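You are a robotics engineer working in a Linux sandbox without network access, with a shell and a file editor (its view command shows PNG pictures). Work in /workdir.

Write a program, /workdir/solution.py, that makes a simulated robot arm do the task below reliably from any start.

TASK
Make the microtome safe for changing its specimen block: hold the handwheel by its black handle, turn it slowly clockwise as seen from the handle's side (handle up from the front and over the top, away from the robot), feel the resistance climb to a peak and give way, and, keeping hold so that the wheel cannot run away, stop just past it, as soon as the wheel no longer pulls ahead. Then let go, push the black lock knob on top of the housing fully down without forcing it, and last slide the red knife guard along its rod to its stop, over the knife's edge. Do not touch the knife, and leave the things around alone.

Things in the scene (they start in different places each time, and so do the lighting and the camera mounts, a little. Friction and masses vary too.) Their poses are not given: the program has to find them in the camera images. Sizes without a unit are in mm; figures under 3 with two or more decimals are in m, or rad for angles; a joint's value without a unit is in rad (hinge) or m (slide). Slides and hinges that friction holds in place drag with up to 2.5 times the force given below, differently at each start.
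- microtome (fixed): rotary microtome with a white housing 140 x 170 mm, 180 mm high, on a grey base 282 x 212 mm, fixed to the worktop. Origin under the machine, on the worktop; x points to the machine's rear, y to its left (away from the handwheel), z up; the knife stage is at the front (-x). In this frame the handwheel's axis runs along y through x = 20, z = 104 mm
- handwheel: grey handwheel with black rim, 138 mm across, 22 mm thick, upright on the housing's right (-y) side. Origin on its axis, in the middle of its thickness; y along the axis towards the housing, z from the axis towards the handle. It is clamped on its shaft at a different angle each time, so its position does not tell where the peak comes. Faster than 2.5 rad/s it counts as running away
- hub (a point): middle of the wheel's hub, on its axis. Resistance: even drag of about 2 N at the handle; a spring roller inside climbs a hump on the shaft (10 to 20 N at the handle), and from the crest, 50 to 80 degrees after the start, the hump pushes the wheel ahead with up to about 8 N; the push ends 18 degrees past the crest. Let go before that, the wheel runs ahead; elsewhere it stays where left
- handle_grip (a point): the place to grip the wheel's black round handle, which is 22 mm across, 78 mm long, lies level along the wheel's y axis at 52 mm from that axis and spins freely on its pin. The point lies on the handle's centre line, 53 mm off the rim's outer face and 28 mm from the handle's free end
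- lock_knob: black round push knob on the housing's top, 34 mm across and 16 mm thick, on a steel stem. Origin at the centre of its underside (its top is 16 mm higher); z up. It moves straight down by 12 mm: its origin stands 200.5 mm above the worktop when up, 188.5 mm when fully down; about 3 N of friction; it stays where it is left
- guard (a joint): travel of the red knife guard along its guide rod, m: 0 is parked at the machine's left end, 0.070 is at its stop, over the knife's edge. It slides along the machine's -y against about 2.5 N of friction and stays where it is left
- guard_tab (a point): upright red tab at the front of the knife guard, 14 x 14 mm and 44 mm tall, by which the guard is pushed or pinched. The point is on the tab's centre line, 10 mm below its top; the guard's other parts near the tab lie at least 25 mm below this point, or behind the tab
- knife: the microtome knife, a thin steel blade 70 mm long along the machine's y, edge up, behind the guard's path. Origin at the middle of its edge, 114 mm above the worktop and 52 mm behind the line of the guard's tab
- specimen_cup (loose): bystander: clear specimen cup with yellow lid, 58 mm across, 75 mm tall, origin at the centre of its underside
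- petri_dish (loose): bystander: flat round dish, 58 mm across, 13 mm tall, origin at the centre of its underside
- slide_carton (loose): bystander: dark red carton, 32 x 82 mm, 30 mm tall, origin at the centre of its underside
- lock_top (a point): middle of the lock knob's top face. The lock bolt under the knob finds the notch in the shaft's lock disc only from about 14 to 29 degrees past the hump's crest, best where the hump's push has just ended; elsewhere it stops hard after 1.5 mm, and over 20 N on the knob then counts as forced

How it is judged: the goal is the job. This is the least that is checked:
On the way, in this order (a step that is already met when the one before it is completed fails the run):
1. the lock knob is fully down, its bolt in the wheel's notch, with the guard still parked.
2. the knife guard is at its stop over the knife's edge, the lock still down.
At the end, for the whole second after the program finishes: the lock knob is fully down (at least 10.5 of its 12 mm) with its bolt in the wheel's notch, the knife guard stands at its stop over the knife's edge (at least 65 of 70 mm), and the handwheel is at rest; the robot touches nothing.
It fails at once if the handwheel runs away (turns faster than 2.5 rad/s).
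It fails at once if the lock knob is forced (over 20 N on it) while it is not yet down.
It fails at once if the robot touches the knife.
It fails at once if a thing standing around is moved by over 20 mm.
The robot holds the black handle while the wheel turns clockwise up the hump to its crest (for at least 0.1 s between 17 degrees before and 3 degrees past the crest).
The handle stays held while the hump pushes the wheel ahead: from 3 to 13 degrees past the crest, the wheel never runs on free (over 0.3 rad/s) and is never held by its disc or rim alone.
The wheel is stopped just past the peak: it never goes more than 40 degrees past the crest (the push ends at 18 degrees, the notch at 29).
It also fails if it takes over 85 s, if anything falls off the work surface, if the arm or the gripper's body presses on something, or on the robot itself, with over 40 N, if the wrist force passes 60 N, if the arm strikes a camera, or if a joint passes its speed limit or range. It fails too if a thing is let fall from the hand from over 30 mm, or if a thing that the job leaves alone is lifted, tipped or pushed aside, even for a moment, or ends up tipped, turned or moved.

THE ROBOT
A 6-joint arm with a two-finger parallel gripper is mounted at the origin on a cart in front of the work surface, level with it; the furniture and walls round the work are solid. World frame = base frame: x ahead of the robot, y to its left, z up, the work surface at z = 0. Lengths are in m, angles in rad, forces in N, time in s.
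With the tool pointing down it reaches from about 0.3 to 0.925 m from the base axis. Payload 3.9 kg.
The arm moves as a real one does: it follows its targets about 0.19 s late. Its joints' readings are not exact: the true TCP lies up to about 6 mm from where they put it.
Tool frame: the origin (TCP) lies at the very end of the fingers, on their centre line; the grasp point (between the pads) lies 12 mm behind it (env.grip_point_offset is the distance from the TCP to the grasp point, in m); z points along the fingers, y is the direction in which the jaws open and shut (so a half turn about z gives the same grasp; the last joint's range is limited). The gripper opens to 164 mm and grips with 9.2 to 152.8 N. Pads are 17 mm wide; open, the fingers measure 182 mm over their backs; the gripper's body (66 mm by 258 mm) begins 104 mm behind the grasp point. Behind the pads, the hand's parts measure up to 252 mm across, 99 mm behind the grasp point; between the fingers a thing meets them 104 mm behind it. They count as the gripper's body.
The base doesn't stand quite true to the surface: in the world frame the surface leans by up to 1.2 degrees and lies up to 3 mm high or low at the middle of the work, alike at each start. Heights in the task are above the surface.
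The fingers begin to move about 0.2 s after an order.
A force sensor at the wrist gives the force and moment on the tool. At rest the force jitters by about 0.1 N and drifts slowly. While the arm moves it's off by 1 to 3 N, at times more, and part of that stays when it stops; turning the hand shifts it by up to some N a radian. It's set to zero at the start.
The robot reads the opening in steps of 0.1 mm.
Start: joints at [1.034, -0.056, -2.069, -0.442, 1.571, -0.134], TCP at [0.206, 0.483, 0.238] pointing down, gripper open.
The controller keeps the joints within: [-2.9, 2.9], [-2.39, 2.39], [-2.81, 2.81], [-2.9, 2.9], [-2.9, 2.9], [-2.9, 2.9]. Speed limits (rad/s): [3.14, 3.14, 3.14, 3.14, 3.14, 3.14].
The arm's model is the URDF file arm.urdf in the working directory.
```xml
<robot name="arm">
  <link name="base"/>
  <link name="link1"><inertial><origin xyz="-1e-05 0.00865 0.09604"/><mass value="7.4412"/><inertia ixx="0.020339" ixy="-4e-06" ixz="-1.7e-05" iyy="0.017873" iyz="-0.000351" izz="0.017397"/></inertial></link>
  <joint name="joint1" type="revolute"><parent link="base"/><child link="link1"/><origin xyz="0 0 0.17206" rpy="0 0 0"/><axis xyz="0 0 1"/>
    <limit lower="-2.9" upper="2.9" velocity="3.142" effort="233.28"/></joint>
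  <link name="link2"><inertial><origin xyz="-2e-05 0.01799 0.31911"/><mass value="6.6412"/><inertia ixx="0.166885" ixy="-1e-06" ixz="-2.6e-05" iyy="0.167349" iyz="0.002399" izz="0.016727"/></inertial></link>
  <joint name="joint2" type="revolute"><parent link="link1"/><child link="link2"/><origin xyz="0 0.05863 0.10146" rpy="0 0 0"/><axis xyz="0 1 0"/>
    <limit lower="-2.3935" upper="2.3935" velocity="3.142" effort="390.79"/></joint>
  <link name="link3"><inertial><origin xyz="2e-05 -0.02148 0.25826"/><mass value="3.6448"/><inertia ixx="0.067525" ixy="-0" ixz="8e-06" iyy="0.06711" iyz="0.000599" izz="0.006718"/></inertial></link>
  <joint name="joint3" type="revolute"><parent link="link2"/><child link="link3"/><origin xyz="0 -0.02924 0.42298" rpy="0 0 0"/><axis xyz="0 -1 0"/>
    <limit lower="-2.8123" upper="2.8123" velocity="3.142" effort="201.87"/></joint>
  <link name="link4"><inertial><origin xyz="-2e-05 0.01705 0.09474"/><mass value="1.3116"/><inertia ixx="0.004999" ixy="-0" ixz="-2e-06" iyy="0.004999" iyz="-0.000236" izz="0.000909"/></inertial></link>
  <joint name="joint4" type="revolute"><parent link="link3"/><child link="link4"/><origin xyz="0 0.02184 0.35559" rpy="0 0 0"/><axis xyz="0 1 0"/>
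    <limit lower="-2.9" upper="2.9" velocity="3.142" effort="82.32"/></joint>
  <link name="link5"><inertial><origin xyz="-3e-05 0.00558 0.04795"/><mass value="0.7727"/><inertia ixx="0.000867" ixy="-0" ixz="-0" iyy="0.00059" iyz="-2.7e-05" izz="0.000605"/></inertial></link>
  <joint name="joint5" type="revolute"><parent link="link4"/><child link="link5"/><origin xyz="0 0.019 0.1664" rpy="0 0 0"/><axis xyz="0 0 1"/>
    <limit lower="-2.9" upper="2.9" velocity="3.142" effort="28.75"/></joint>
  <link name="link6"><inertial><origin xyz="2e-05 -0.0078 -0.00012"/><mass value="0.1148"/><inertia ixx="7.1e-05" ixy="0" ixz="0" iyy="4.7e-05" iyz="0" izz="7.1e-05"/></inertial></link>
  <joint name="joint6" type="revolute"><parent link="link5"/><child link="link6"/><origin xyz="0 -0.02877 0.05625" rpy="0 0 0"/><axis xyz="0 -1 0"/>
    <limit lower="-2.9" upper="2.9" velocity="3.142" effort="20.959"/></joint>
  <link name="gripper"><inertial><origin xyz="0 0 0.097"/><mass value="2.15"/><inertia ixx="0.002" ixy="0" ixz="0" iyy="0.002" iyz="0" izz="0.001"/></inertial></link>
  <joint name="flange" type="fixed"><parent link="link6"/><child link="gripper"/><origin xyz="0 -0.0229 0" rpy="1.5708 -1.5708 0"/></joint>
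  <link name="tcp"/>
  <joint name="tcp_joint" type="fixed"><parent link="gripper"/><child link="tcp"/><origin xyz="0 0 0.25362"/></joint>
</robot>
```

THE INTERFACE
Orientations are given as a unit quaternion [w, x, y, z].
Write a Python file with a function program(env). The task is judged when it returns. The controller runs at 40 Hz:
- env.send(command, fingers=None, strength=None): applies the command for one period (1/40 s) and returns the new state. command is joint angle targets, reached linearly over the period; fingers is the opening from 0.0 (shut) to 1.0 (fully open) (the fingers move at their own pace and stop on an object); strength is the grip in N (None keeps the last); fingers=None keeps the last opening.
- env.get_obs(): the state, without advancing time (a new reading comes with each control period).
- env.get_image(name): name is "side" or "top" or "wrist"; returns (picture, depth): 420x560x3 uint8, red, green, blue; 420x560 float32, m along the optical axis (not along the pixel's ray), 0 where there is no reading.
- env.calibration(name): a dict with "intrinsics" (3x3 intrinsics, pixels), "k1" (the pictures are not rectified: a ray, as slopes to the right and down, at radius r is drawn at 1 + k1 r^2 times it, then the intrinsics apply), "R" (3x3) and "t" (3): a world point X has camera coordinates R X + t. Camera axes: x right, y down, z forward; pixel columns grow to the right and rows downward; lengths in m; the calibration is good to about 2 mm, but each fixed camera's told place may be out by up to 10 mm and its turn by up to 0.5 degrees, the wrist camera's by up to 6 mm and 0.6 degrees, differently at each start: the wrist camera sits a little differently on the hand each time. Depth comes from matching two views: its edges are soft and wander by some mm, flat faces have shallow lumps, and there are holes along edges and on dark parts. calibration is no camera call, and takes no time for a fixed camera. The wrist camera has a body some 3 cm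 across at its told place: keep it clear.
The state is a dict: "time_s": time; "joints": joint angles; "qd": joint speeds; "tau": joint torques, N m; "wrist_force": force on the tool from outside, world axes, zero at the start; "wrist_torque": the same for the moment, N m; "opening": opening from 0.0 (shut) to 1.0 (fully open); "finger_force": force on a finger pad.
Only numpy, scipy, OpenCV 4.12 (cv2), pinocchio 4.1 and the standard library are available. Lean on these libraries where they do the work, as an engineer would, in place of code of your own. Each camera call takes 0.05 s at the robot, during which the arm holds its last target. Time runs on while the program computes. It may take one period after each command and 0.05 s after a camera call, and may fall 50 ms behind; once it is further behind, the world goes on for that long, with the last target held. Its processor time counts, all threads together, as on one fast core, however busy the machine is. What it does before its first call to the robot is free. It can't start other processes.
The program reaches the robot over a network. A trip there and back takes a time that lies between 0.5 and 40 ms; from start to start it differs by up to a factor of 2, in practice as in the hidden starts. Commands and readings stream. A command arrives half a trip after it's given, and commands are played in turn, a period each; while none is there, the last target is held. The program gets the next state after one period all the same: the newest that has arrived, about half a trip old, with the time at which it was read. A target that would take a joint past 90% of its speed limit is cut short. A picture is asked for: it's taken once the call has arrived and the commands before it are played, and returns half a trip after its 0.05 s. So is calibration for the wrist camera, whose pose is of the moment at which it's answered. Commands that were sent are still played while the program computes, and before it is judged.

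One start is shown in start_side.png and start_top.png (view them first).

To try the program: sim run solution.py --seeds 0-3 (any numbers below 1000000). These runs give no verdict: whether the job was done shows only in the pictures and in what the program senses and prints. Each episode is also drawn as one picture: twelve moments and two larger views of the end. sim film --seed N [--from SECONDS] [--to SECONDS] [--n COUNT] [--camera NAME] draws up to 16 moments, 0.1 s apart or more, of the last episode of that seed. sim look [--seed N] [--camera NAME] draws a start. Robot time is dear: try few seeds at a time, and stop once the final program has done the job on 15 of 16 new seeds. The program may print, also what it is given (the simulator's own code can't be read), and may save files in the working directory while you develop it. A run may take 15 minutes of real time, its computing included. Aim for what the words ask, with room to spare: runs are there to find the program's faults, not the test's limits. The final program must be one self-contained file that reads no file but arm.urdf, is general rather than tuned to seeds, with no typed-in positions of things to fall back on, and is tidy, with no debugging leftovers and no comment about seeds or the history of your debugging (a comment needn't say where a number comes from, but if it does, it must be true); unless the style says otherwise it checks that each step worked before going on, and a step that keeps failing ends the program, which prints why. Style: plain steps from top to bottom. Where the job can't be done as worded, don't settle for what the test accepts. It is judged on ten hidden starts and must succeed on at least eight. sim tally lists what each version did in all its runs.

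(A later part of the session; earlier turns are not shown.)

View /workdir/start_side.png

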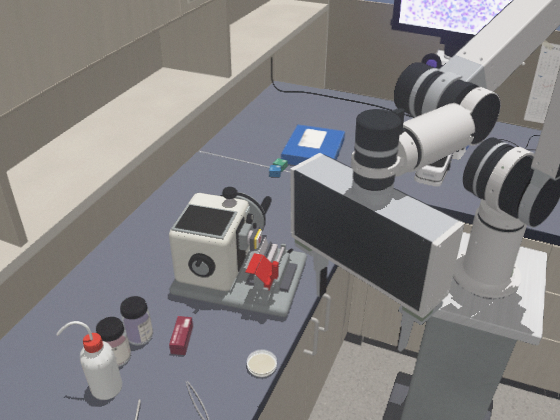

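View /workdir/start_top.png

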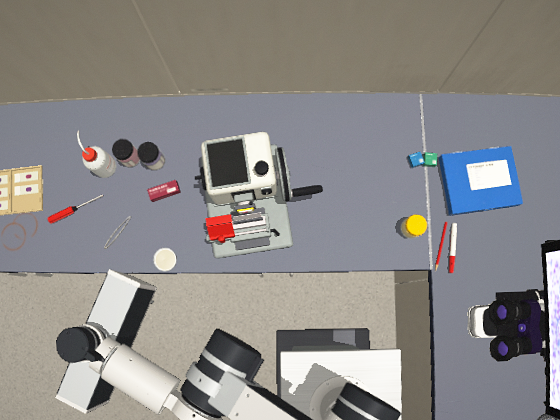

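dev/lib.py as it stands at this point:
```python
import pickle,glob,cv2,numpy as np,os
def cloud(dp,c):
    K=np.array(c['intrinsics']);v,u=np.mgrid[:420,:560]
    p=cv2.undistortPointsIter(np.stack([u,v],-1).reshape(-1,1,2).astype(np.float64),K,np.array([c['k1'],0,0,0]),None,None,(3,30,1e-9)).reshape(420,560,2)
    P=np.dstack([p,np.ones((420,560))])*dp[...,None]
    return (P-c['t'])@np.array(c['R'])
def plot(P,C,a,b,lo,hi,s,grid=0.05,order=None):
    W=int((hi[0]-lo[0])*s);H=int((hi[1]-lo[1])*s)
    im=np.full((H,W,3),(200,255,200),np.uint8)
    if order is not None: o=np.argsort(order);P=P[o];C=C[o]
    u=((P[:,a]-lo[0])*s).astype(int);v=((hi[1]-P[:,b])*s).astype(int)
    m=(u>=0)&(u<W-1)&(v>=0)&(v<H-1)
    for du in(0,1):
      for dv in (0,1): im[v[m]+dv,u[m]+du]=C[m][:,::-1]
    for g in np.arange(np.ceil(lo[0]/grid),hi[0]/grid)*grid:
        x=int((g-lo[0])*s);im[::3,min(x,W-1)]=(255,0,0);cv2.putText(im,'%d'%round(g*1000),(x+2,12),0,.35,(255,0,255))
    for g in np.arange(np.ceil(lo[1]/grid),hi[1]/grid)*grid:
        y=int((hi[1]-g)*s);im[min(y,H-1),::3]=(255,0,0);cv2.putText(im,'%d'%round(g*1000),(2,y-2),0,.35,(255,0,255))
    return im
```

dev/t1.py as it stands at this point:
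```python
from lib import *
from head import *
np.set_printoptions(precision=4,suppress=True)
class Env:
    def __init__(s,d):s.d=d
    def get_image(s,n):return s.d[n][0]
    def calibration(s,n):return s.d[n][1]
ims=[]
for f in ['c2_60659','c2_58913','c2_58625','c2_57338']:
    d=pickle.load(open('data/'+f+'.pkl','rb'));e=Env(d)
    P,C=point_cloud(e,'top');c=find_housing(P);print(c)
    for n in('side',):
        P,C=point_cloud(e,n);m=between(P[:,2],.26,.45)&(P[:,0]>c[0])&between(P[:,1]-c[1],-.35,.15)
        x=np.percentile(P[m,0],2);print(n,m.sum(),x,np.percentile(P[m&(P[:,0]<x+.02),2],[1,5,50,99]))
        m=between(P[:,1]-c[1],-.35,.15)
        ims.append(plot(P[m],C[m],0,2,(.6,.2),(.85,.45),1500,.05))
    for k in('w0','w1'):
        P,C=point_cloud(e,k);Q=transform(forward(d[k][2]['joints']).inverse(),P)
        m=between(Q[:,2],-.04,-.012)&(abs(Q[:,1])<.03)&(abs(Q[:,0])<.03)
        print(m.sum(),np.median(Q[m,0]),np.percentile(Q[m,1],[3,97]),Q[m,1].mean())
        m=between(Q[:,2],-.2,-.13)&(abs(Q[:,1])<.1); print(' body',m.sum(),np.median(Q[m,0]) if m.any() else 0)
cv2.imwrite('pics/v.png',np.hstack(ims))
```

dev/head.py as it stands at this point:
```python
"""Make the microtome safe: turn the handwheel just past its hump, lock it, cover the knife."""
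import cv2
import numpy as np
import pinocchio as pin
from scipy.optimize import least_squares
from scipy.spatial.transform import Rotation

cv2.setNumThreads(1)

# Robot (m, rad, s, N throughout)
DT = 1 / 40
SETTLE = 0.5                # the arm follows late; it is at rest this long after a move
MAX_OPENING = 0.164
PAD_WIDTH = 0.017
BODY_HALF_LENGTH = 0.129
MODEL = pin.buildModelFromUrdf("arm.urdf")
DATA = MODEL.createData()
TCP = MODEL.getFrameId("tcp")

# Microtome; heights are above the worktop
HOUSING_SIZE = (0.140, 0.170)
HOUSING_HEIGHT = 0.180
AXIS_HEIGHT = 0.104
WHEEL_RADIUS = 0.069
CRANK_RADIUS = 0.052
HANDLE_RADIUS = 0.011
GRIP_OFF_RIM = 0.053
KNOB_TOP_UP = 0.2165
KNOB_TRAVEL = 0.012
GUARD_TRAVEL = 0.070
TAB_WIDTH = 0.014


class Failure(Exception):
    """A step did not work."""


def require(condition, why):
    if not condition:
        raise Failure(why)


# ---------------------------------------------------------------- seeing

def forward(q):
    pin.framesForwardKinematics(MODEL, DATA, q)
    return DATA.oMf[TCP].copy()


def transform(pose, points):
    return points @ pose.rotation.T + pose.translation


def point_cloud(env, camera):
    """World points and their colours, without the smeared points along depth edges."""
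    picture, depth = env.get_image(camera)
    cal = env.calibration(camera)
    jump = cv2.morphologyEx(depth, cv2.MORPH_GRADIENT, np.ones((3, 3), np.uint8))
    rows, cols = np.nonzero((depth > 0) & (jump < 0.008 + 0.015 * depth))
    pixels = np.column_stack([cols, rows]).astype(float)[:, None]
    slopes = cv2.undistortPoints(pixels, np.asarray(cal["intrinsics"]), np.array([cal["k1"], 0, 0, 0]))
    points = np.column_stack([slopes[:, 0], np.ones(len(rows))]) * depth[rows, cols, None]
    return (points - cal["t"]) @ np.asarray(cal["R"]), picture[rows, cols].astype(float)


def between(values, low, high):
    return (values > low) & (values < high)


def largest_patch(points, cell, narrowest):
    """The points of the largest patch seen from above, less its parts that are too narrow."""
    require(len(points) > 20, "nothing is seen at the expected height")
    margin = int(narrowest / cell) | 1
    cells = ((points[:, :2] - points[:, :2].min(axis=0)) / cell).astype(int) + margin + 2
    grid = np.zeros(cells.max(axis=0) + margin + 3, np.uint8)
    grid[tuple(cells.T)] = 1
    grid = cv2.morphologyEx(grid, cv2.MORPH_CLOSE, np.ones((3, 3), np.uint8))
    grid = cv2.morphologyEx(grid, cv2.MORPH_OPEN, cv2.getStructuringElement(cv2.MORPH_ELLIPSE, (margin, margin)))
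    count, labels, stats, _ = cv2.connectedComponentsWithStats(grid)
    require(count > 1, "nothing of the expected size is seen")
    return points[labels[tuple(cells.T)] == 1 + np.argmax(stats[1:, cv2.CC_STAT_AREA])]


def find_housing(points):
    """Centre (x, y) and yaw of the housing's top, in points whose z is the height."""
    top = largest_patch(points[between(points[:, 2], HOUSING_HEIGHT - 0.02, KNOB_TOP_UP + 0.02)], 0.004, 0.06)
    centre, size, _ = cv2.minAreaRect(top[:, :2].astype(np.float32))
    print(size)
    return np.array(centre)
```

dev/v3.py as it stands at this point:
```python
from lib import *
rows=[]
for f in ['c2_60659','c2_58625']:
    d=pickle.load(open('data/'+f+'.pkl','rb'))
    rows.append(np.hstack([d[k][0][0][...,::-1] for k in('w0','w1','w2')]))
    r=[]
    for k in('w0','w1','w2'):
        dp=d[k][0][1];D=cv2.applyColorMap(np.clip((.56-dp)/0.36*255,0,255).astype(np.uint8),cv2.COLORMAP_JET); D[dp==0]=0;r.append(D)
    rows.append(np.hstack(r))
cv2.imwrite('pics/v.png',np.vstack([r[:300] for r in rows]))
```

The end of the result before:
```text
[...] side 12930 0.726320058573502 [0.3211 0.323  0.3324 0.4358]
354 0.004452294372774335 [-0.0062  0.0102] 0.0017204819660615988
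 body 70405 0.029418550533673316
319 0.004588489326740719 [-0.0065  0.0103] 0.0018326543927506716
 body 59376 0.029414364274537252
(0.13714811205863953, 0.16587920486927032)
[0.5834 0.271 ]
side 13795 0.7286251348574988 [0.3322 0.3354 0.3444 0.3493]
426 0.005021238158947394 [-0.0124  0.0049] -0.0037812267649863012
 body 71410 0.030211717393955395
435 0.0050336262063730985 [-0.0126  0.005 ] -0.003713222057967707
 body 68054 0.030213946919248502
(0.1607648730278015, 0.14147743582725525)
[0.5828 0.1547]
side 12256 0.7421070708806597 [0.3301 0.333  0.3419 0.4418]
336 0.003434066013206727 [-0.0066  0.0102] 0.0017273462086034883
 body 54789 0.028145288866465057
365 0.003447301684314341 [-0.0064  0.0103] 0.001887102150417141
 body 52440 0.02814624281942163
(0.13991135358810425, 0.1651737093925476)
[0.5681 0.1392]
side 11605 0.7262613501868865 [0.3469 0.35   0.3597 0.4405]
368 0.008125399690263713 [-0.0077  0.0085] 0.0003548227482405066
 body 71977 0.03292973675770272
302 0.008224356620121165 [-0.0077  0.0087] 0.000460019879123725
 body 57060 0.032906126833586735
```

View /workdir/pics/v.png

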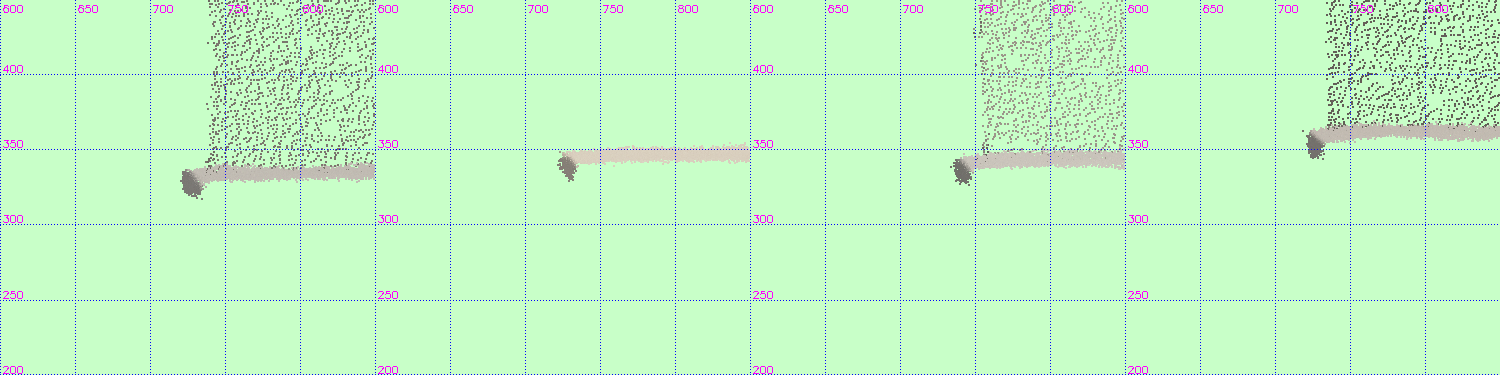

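```bash
cd /workdir; python - <<'E'
s=open('dev/head.py').read()
s=s[:s.index('def find_housing')]
s+='''def find_housing(points, lowest):
    """Centre (x, y) and yaw of the housing's top, in points whose z is about their height."""
    top = largest_patch(points[between(points[:, 2], lowest, KNOB_TOP_UP + 0.02)], 0.004, 0.03)
    centre, size, angle = cv2.minAreaRect(top[:, :2].astype(np.float32))
    require(np.allclose(sorted(size), HOUSING_SIZE, atol=0.035), "the microtome's housing is not seen")
    return np.array(centre), np.radians((angle + 45) % 90 - 45)


def find_shelf_edge(points, housing):
    """(x, z) of the lower front edge of the shelf behind the microtome."""
    shelf = points[between(points[:, 2], 0.27, 0.45) & (points[:, 0] > housing[0])
                   & (np.abs(points[:, 1] - housing[1]) < 0.3)]
    require(len(shelf) > 200, "the shelf behind the microtome is not seen")
    return np.percentile(shelf[:, [0, 2]], 0.5, axis=0)


def find_worktop(points):
    """A frame on the worktop, with z along its normal."""
    points = points[np.abs(points[:, 2]) < 0.025][::5]
    terms = np.column_stack([points[:, :2], np.ones(len(points))])
    plane = np.array([0, 0, np.median(points[:, 2])])
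    for tolerance in (0.008, 0.004, 0.002):
        near = np.abs(terms @ plane - points[:, 2]) < tolerance
        plane = np.linalg.lstsq(terms[near], points[near, 2], rcond=None)[0]
    lean = pin.Quaternion.FromTwoVectors(np.array([0.0, 0, 1]), np.array([-plane[0], -plane[1], 1]))
    return pin.SE3(lean.matrix(), np.array([0, 0, plane[2]]))


def find_machine(points):
    """The microtome's axes, with the origin on the worktop under the middle of the housing."""
    worktop = find_worktop(points)
    centre, yaw = find_housing(transform(worktop.inverse(), points), HOUSING_HEIGHT - 0.005)
    return worktop * pin.SE3(Rotation.from_euler("z", yaw).as_matrix(), np.append(centre, 0))


def find_knob(points):
    """Middle of the lock knob's top, in the machine's frame."""
    above = (between(points[:, 2], KNOB_TOP_UP - KNOB_TRAVEL - 0.008, KNOB_TOP_UP + 0.010)
             & np.all(np.abs(points[:, :2]) < np.divide(HOUSING_SIZE, 2), axis=1))
    knob = largest_patch(points[above], 0.002, 0.010)
    centre, radius = cv2.minEnclosingCircle(knob[:, :2].astype(np.float32))
    require(0.012 < radius < 0.022, "the lock knob is not seen")
    middle = np.linalg.norm(knob[:, :2] - centre, axis=1) < 0.010
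    return np.append(centre, np.median(knob[middle, 2]))


def find_tab(points, colours):
    """Middle of the top of the guard's tab, in the machine's frame."""
    red = colours[:, 0] > 1.6 * colours[:, 1:].max(axis=1) + 15
    guard = points[red & between(points[:, 2], 0.09, 0.16) & between(points[:, 0], -0.22, -0.07)
                   & (np.abs(points[:, 1]) < 0.13)]
    require(len(guard) > 200, "the red guard is not seen")
    front = guard[guard[:, 0] < np.percentile(guard[:, 0], 1) + TAB_WIDTH]
    top = front[front[:, 2] > np.percentile(front[:, 2], 97) - 0.008]
    low, high = np.percentile(top, [3, 97], axis=0)
    require(len(top) > 15 and high[1] - low[1] < 2 * TAB_WIDTH, "the guard's tab is not seen")
    return np.append((low[:2] + high[:2]) / 2, high[2])


def fit_circle(points, radius):
    """Centre (x, z) of a cylinder along y whose upper side is seen."""
    section = points[:, [0, 2]]
    fit = least_squares(lambda centre: np.linalg.norm(section - centre, axis=1) - radius,
                        np.median(section, axis=0) - [0, radius], loss="soft_l1", f_scale=0.001)
    return fit.x


def find_wheel(points):
    """The centre of the circle that the handle's grip point runs on, and that point."""
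    beside = points[between(points[:, 1], -0.22, -HOUSING_SIZE[1] / 2 - 0.007) & (np.abs(points[:, 0]) < 0.12)
                    & between(points[:, 2], 0.04, HOUSING_HEIGHT)]
    crown = beside[beside[:, 2] > AXIS_HEIGHT + WHEEL_RADIUS - 0.006]
    require(len(crown) > 50, "the handwheel is not seen")
    wheel_y = np.median(crown[:, 1])
    rim = beside[(np.abs(beside[:, 1] - wheel_y) < 0.004) & (beside[:, 2] > AXIS_HEIGHT + 0.02)]
    axis = fit_circle(rim, WHEEL_RADIUS)
    grip_y = wheel_y - WHEEL_THICKNESS / 2 - GRIP_OFF_RIM
    off_axis = np.linalg.norm(beside[:, [0, 2]] - axis, axis=1)
    handle = beside[between(beside[:, 1] - grip_y, -0.018, 0.03) & (np.abs(off_axis - CRANK_RADIUS) < 0.018)]
    require(len(handle) > 50, "the wheel's handle is not seen")
    grip = fit_circle(handle, HANDLE_RADIUS)
    require(abs(np.linalg.norm(grip - axis) - CRANK_RADIUS) < 0.006, "the handle does not fit the wheel")
    return np.insert(axis, 1, grip_y), np.insert(grip, 1, grip_y)


def wrist_cloud(arm):
    """The wrist camera's points in the arm's working frame, shifted so that the shut fingers lie true."""
    arm.wait(SETTLE)
    tool = forward(arm.state["joints"])
    points, colours = point_cloud(arm.env, "wrist")
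    points = transform(tool.inverse(), points)
    fingers = points[between(points[:, 2], -0.04, -0.012) & np.all(np.abs(points[:, :2]) < 0.025, axis=1)]
    require(len(fingers) > 50, "the wrist camera does not see the fingers")
    error = [np.median(fingers[:, 0]) - PAD_WIDTH / 2, np.percentile(fingers[:, 1], [3, 97]).mean(), 0]
    scene = points[:, 2] > 0.01
    return transform(arm.frame.actInv(tool), points[scene] - error), colours[scene]


# ---------------------------------------------------------------- moving

def pointing(yaw=0.0, tilt=0.0):
    """Tool orientation: fingers down, turned by yaw, then tilted so that they point towards +x."""
    return Rotation.from_euler("xzy", [np.pi, yaw, -tilt]).as_matrix()


class Arm:
    """Cartesian control; positions, orientations and forces are in the working frame `frame`."""

    def __init__(self, env):
        self.env = env
        self.state = env.get_obs()
        self.q = np.array(self.state["joints"])
        self.frame = pin.SE3.Identity()

    def target(self):
        return self.frame.actInv(forward(self.q))

    def position(self):
        return self.frame.actInv(forward(self.state["joints"]).translation)

    def force(self):
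        return self.frame.rotation.T @ self.state["wrist_force"]

    def step(self, position, rotation, **gripper):
        goal = self.frame * pin.SE3(rotation, position)
        q = self.q.copy()
        for _ in range(4):
            error = pin.log6(forward(q).actInv(goal)).vector
            q += np.linalg.solve(pin.computeFrameJacobian(MODEL, DATA, q, TCP), error)
        require(np.all(np.abs(q) < MODEL.upperPositionLimit - 0.02)
                and np.all(np.abs(q - self.q) < 0.8 * MODEL.velocityLimit * DT), "a pose is out of the arm's reach")
        self.q = q
        self.state = self.env.send(q, **gripper)

    def wait(self, seconds, **gripper):
        """Hold still; returns the mean force meanwhile."""
        forces = []
        for _ in range(round(seconds / DT)):
            self.state = self.env.send(self.q, **gripper)
            forces.append(self.force())
        return np.mean(forces, axis=0)

    def rest_force(self):
        self.wait(SETTLE)
        return self.wait(0.25)

    def move(self, position, rotation=None, speed=0.18, **gripper):
        """A smooth straight move through free space."""
        start, force = self.target(), self.force()
        shift = position - start.translation
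        turn = np.zeros(3) if rotation is None else pin.log3(start.rotation.T @ rotation)
        seconds = max(np.linalg.norm(shift) / speed, np.linalg.norm(turn) / 0.9, 0.6)
        for u in np.linspace(0, 1, round(seconds / DT) + 1)[1:]:
            u = u ** 3 * (10 - 15 * u + 6 * u ** 2)
            self.step(start.translation + u * shift, start.rotation @ pin.exp3(u * turn), **gripper)
            require(np.linalg.norm(self.force() - force) < 25, "the hand ran into something")


def hand_tilt(hub, start_angle, machine, shelf_edge):
    """The least tilt that keeps the gripper's long body clear of the shelf all along the turn."""
    path = transform(machine, np.array([hub + CRANK_RADIUS * radial(start_angle + turn)
                                        for turn in np.linspace(0, LONGEST_TURN, 12)]))
    ahead, above = (shelf_edge - path[:, [0, 2]]).T
    for tilt in np.radians(np.arange(0, 36)):
        if np.min(ahead * np.cos(tilt) + above * np.sin(tilt)) > BODY_HALF_LENGTH + 0.03:
            return tilt
    raise Failure("there is no room for the hand between the wheel and the shelf")


def radial(angle):
    """From the axis to the handle; the angle is 0 at the front and grows over the top."""
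    return np.array([-np.cos(angle), 0, np.sin(angle)])


def tangent(angle):
    return radial(angle + np.pi / 2)


def crank_angle(offset):
    return np.pi / 2 + np.arctan2(offset[0], offset[2])
'''
s=s.replace("CRANK_RADIUS = 0.052","WHEEL_THICKNESS = 0.022\nCRANK_RADIUS = 0.052",1).replace("TAB_WIDTH = 0.014","TAB_WIDTH = 0.014\nLONGEST_TURN = np.radians(110)",1)
open('dev/head.py','w').write(s)
E
cat > dev/t1.py <<'E'
from lib import *
from head import *
import time
np.set_printoptions(precision=4,suppress=True)
class Env:
    def __init__(s,d):s.d=d;s.k='w0'
    def get_image(s,n):return s.d[s.k if n=='wrist' else n][0]
    def calibration(s,n):return s.d[s.k if n=='wrist' else n][1]
    def get_obs(s):return s.d[s.k][2]
    def send(s,*a,**k):return s.get_obs()
for f in ['c2_60659','c2_58913','c2_58625','c2_57338']:
    d=pickle.load(open('data/'+f+'.pkl','rb'));e=Env(d);a=Arm(e)
    P,C=point_cloud(e,'top');c,y=find_housing(P,.16);print(c,y,find_shelf_edge(point_cloud(e,'side')[0],c))
    t=time.process_time();P,C=wrist_cloud(a);M=find_machine(P);print(time.process_time()-t,M.translation,pin.rpy.matrixToRpy(M.rotation));a.frame=M
    P,C=wrist_cloud(a);print(find_knob(P),find_tab(P,C))
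    for e.k in('w0','w1'):
        P,C=wrist_cloud(a);h,g=find_wheel(P);print(' ',h,g,np.linalg.norm(h-g),np.degrees(crank_angle(g-h)),np.degrees(hand_tilt(h,crank_angle(g-h),M,np.array([.725,.33]))))
E
python dev/t1.py
```

```text
[0.5992 0.1438] -0.13073551001837133 [0.7235 0.3242]
0.203838902 [0.6113 0.1414 0.0086] [ 0.0115 -0.0204 -0.1464]
[-0.0287 -0.0544  0.2158] [-0.1685  0.0682  0.1368]
  [-0.0284 -0.1677  0.1034] [-0.0614 -0.1677  0.144 ] 0.052312527519505186 50.89319789751827 12.000000000000002
  [-0.0319 -0.1739  0.1031] [-0.0643 -0.1739  0.1439] 0.05209929189614023 51.53386115660959 11.0
[0.5843 0.2707] 0.14109926797944194 [0.726  0.3348]
0.20485708999999996 [0.6063 0.2571 0.0071] [ 0.0016 -0.0228  0.1367]
[-0.0292 -0.0542  0.2164] [-0.1684  0.069   0.1371]
  [-0.0292 -0.1683  0.1038] [-0.081  -0.1683  0.1091] 0.05201636201067909 5.855478327172146 21.0
  [-0.0327 -0.1731  0.1025] [-0.0843 -0.1731  0.1084] 0.05203061073162395 6.524420153097194 20.0
[0.5775 0.1536] -0.12561837914183857 [0.7391 0.3333]
0.17222036399999974 [0.5934 0.1426 0.0052] [-0.0012 -0.0247 -0.1257]
[-0.0292 -0.0544  0.2161] [-0.1686  0.0693  0.1366]
  [-0.029  -0.168   0.1037] [-0.0725 -0.168   0.1322] 0.052023726197264336 33.25656665053316 5.0
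  [-0.0304 -0.1724  0.1003] [-0.0746 -0.1724  0.1295] 0.05295745130557678 33.41099628464324 5.0
[0.5638 0.1402] 0.02134044036642835 [0.7243 0.3489]
0.17248768199999986 [0.5843 0.1434 0.0084] [ 0.0041 -0.0212  0.0262]
[-0.0299 -0.054   0.2162] [-0.1684  0.0678  0.1372]
  [-0.03   -0.1678  0.1038] [-0.0817 -0.1678  0.105 ] 0.05176155046817728 1.2731621390614525 3.0000000000000004
  [-0.033  -0.1723  0.1023] [-0.0845 -0.1723  0.1041] 0.051585649252027646 2.0139372532985576 3.0000000000000004
```

```bash
cd /workdir; cat dev/head.py - > dev/exp1.py <<'E'

import pickle
def program(env):
    log=[]
    try: run(env,log)
    finally: pickle.dump(log,open('/workdir/data/e1_%d.pkl'%(log[0]*1e4),'wb'))
def run(env,log):
    np.set_printoptions(precision=4,suppress=True)
    arm=Arm(env)
    arm.wait(DT,fingers=0.)
    housing,_=find_housing(point_cloud(env,'top')[0],HOUSING_HEIGHT-.02);log.append(housing[0])
    shelf=find_shelf_edge(point_cloud(env,'side')[0],housing)
    arm.move(np.append(housing+[-.105,-.045],.29),pointing())
    P,C=wrist_cloud(arm);M=find_machine(P);arm.frame=M;P=transform(M.inverse(),P)
    hub,grip=find_wheel(P);a0=crank_angle(grip-hub);tilt=hand_tilt(hub,a0,M,shelf);print(hub,grip,np.degrees([a0,tilt]))
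    R=pointing(-np.pi/2,tilt)
    arm.move(np.array([grip[0]-.06,grip[1],.24]),pointing(-np.pi/2),fingers=.06/MAX_OPENING)
    arm.move(grip-.04*R[:,2],R,speed=.1)
    p=grip+.02*R[:,2];arm.move(p,speed=.05)
    f0=arm.rest_force()
    def rec(ph,a,p):log.append([ph,arm.state['time_s'],a,*p,*arm.position(),*(arm.force()-f0),arm.state['opening']*.164,arm.state['finger_force']])
    for w in np.r_[np.linspace(.06,.036,20),np.linspace(.036,.014,60),np.full(20,.014)]:
        F=arm.force()-f0;p=p+R[:,1]*(F@R[:,1])*2e-4*DT
        arm.step(p,R,fingers=w/MAX_OPENING,strength=15);rec(0,a0,p)
    for i in range(40):
        F=arm.force()-f0;p=p+F*1.5e-4*DT
        arm.step(p,R,fingers=0.,strength=60);rec(1,a0,p)
    c=p-CRANK_RADIUS*radial(a0);a=a0;peak=0;ap=a0
    while a<a0+LONGEST_TURN and not(peak>8 and a>ap+np.radians(42)):
        F=arm.force()-f0;t=tangent(a);res=-F@t
        if res>peak:peak,ap=res,a
        require(np.linalg.norm(F)<40,'force')
        c+=(F+res*t)*1.5e-4*DT;a+=np.radians(6)*DT
        p=c+CRANK_RADIUS*radial(a);arm.step(p,R);rec(2,a,p)
    for i in range(30):arm.step(p,R);rec(3,a,p)
    for w in np.linspace(.022,.05,40):arm.step(p,R,fingers=w/.164);rec(4,a,p)
    arm.move(p-.07*R[:,2],speed=.08)
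    arm.move(np.array([grip[0]-.06,grip[1],.24]),pointing(-np.pi/2),fingers=0.)
    arm.move(M.actInv(np.append(housing+[-.105,-.045],.29)),M.rotation.T@pointing())
    hub,grip=find_wheel(wrist_cloud(arm)[0]);print('end',np.degrees([crank_angle(grip-hub),a]))
E
sim run dev/exp1.py --seeds 2-3
cat >> dev/lib.py <<'E'
def chart(x,ys,names,W=800,H=330,yl=None):
    im=np.full((H,W,3),255,np.uint8);ys=np.array(ys);lo,hi=yl or (ys.min(),ys.max());x0,x1=x.min(),x.max()
    X=lambda v:(40+(v-x0)/(x1-x0)*(W-50));Y=lambda v:(H-20-(v-lo)/(hi-lo+1e-9)*(H-30))
    def ticks(a,b):
        s=10**np.floor(np.log10((b-a+1e-9)/12));s*=[k for k in(1,2,5,10) if (b-a)/(s*k)<=14][0];return np.arange(np.ceil(a/s),b/s)*s
    for g in ticks(x0,x1):cv2.line(im,(int(X(g)),0),(int(X(g)),H-20),(220,)*3);cv2.putText(im,'%g'%g,(int(X(g))-8,H-5),0,.4,0)
    for g in ticks(lo,hi):cv2.line(im,(40,int(Y(g))),(W,int(Y(g))),(220 if g else 100,)*3);cv2.putText(im,'%g'%g,(2,int(Y(g))+4),0,.4,0)
    for i,(y,n) in enumerate(zip(ys,names)):
        col=[(0,0,220),(0,150,0),(220,0,0),(0,0,0),(200,0,200),(0,160,200)][i%6]
        cv2.polylines(im,[np.c_[X(x),Y(y)].astype(np.int32)],False,col);cv2.putText(im,n,(50,15+14*i),0,.45,col)
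    return im
E
cat > dev/p1.py <<'E'
from lib import *
from head import *
rows=[]
for f in sorted(glob.glob('data/e1_*')):
    L=np.array(pickle.load(open(f,'rb'))[1:]);t=L[:,1];a=L[:,2];F=L[:,9:12]
    r=np.array([radial(x) for x in a]);tg=np.array([tangent(x) for x in a]);c=L[:,3:6]-.052*r
    am=np.degrees([crank_angle(v) for v in L[:,6:9]-c])
    rows.append(np.vstack([chart(t,[-(F*tg).sum(1),(F*r).sum(1),F[:,1]],['res','rad','ax']),chart(am,[-(F*tg).sum(1)],['res vs meas']),
    chart(t,[*((c-c[0]).T*1e3),np.degrees(a)-am],['cx','cy','cz','lag deg']),chart(t,[L[:,12]*1e3,L[:,13]],['open','ff'],H=200)]))
cv2.imwrite('pics/v.png',np.hstack(rows))
E
python dev/p1.py
```

View /workdir/pics/v.png

```text
seed 2: ran (34.83 s, 0.16 s of it while the program computed)
  peaks (forces smoothed over 0.04 s; joint_speed as a share of its limit): {'wrist_N': 24.34, 'joint_speed': 0.44}
  printed:
    [-0.029  -0.1678  0.1038] [-0.0722 -0.1678  0.1322] [33.3519  1.    ]
    end [131.4446 128.3019]
seed 3: ran (37.19 s, 0.18 s of it while the program computed)
  peaks (forces smoothed over 0.04 s; joint_speed as a share of its limit): {'wrist_N': 26.92, 'joint_speed': 0.42}
  printed:
    [-0.0286 -0.1681  0.1038] [-0.0805 -0.1681  0.1051] [1.4675 3.    ]
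    end [112.7225 111.5675]
seed 2 drawn, picture: /workdir/pics/film_10_2.png
seed 3 drawn, picture: /workdir/pics/film_10_3.png
2 run
```

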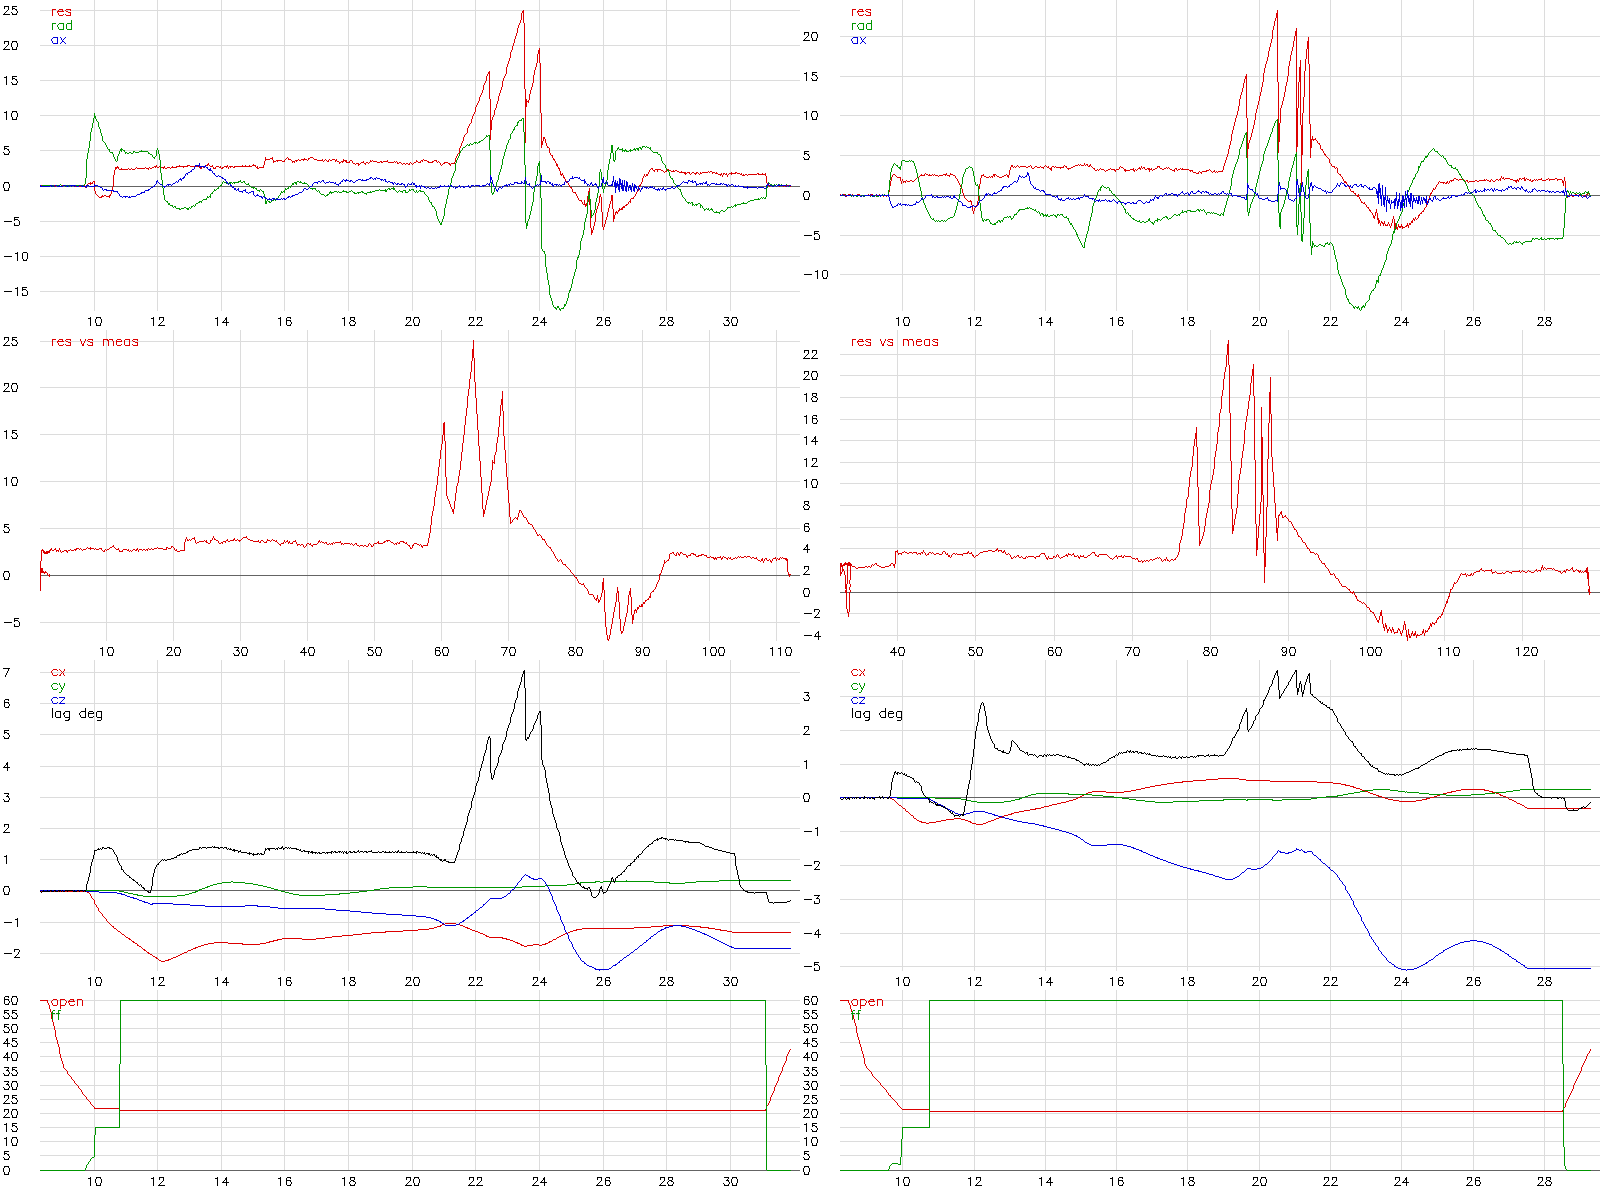

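```bash
cd /workdir; cat > dev/p2.py <<'E'
from lib import *
from head import *
np.set_printoptions(precision=2,suppress=True,linewidth=200)
rows=[]
for f in sorted(glob.glob('data/e1_*')):
    L=np.array(pickle.load(open(f,'rb'))[1:]);k=np.argmax(np.linalg.norm(L[:,9:12],axis=1));L=L[k-100:k+180];t=L[:,1];a=L[:,2];F=L[:,9:12]
    r=np.array([radial(x) for x in a]);tg=np.array([tangent(x) for x in a]);c=L[:,3:6]-.052*r
    am=np.degrees([crank_angle(v) for v in L[:,6:9]-c[0]])
    rows.append(np.vstack([chart(t,[-(F*tg).sum(1),(F*r).sum(1),F[:,1]],['res','rad','ax']),chart(t,[am,np.degrees(a)],['meas','cmd']),
    chart(t[1:],[np.radians(np.diff(am))/np.maximum(np.diff(t),.01)],['rad/s']),chart(t,[L[:,12]*1e3],['open'],H=200)]))
    print(np.c_[t,am,-(F*tg).sum(1),(F*r).sum(1)][95:112])
cv2.imwrite('pics/v.png',np.hstack(rows))
E
python dev/p2.py; sim tally
```

View /workdir/pics/v.png

View /workdir/pics/film_10_3.png

```text
[[23.38 64.57 22.98  9.28]
 [23.4  64.6  23.46  9.33]
 [23.43 64.65 23.91  9.33]
 [23.45 64.73 24.44  9.55]
 [23.48 64.82 24.74  9.67]
 [23.5  64.84 25.11  9.63]
 [23.52 64.93 21.47  5.98]
 [23.55 66.16  6.25  0.12]
 [23.57 67.33 10.26 -4.46]
 [23.6  67.54 12.31 -6.01]
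 [23.62 67.59 12.05 -5.31]
 [23.65 67.76 11.98 -4.78]
 [23.68 67.86 12.61 -4.6 ]
 [23.7  67.96 12.98 -4.31]
 [23.73 68.06 13.34 -3.9 ]
 [23.75 68.14 13.85 -3.28]
 [23.77 68.23 14.36 -2.56]]
[[20.38 82.   20.59  8.31]
 [20.41 82.09 21.01  8.55]
 [20.43 82.18 21.6   8.93]
 [20.46 82.25 22.15  9.28]
 [20.48 82.34 22.56  9.46]
 [20.51 82.45 23.32  9.53]
 [20.53 82.91  5.38 -0.53]
 [20.56 83.56  8.03 -3.83]
 [20.58 83.69 10.11 -4.14]
 [20.61 83.79 10.64 -2.34]
 [20.63 83.92 11.21 -1.83]
 [20.66 84.02 11.6  -1.6 ]
 [20.68 84.13 12.15 -1.3 ]
 [20.71 84.21 12.55 -0.85]
 [20.73 84.32 13.46 -0.44]
 [20.76 84.42 13.96  0.23]
 [20.78 84.51 14.62  0.58]]
version 1, dev/cap.py: 4 runs, on seeds 0-3; peak wrist force 0 N, highest fall 0 mm, largest shift of a thing to be left alone 0 mm
version 2, dev/cap2.py: 4 runs, on seeds 0-3; peak wrist force 4 N, highest fall 0 mm, largest shift of a thing to be left alone 0 mm
version 3, dev/exp1.py: 2 runs, on seeds 2-3; peak wrist force 27 N, highest fall 0 mm, largest shift of a thing to be left alone 0 mm
The program as it stands hasn't run.
```

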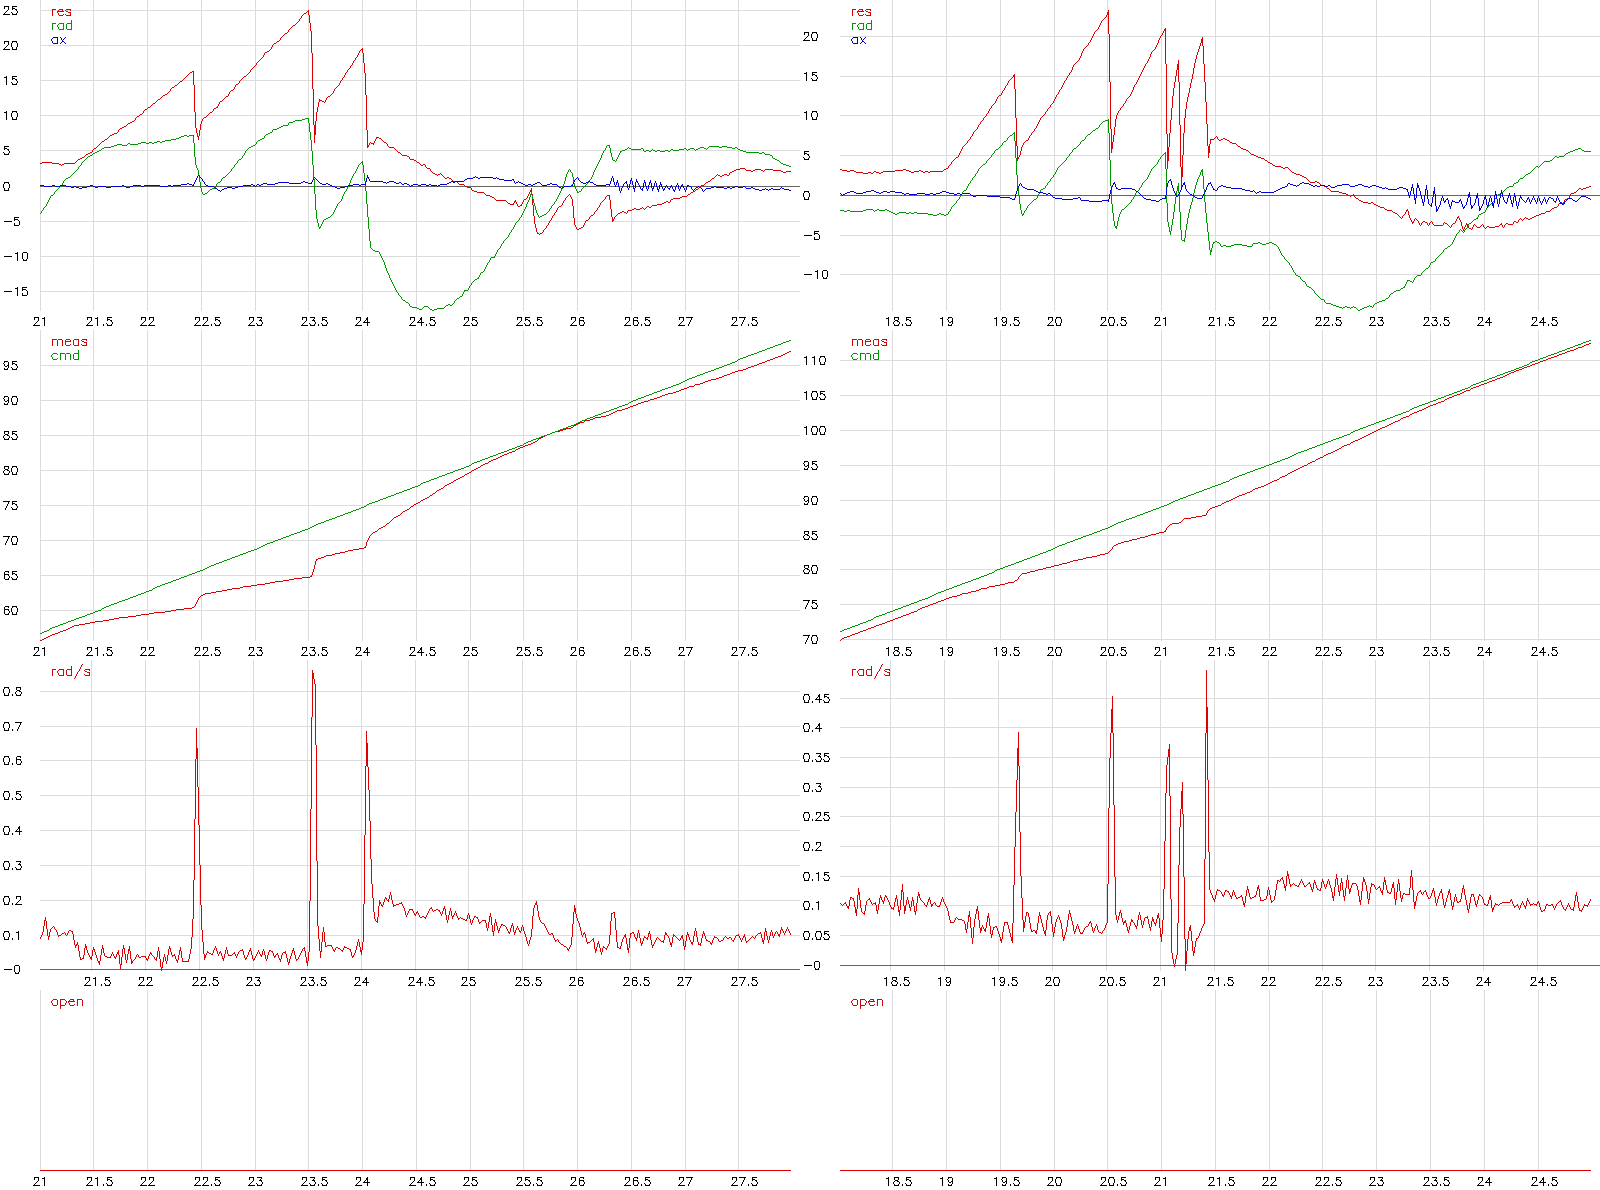

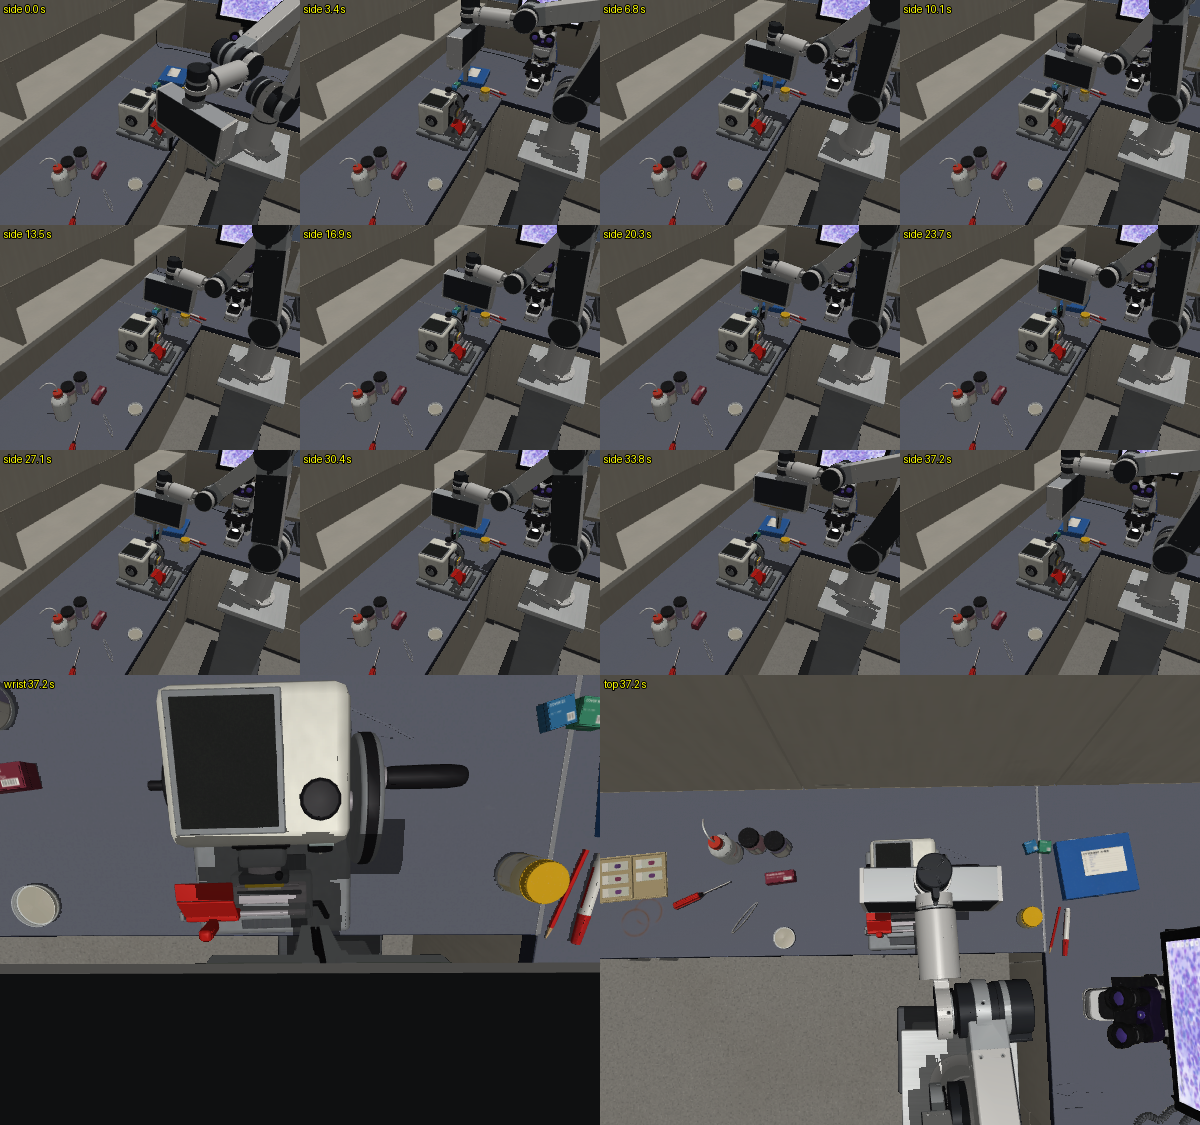

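```bash
cd /workdir; mkdir -p data/old; mv data/e1_* data/old; sed -i 's/np.radians(6)\*DT/np.radians(15)*DT/' dev/exp1.py; sim run dev/exp1.py --seeds 2-3; sed -i 's/L=L\[k-100:k+180\]/L=L[k-70:k+130]/; /print(np.c_/d' dev/p2.py; python dev/p2.py
```

View /workdir/pics/v.png

```text
seed 2: ran (25.43 s, 0.16 s of it while the program computed)
  peaks (forces smoothed over 0.04 s; joint_speed as a share of its limit): {'wrist_N': 24.62, 'joint_speed': 0.44}
  printed:
    [-0.029  -0.1678  0.1038] [-0.0722 -0.1678  0.1322] [33.3519  1.    ]
    end [133.5046 129.7269]
seed 3: ran (26.19 s, 0.18 s of it while the program computed)
  peaks (forces smoothed over 0.04 s; joint_speed as a share of its limit): {'wrist_N': 25.1, 'joint_speed': 0.42}
  printed:
    [-0.0286 -0.1681  0.1038] [-0.0805 -0.1681  0.1051] [1.4675 3.    ]
    end [113.1109 111.7175]
seed 2 drawn, picture: /workdir/pics/film_12_2.png
seed 3 drawn, picture: /workdir/pics/film_12_3.png
2 run
```

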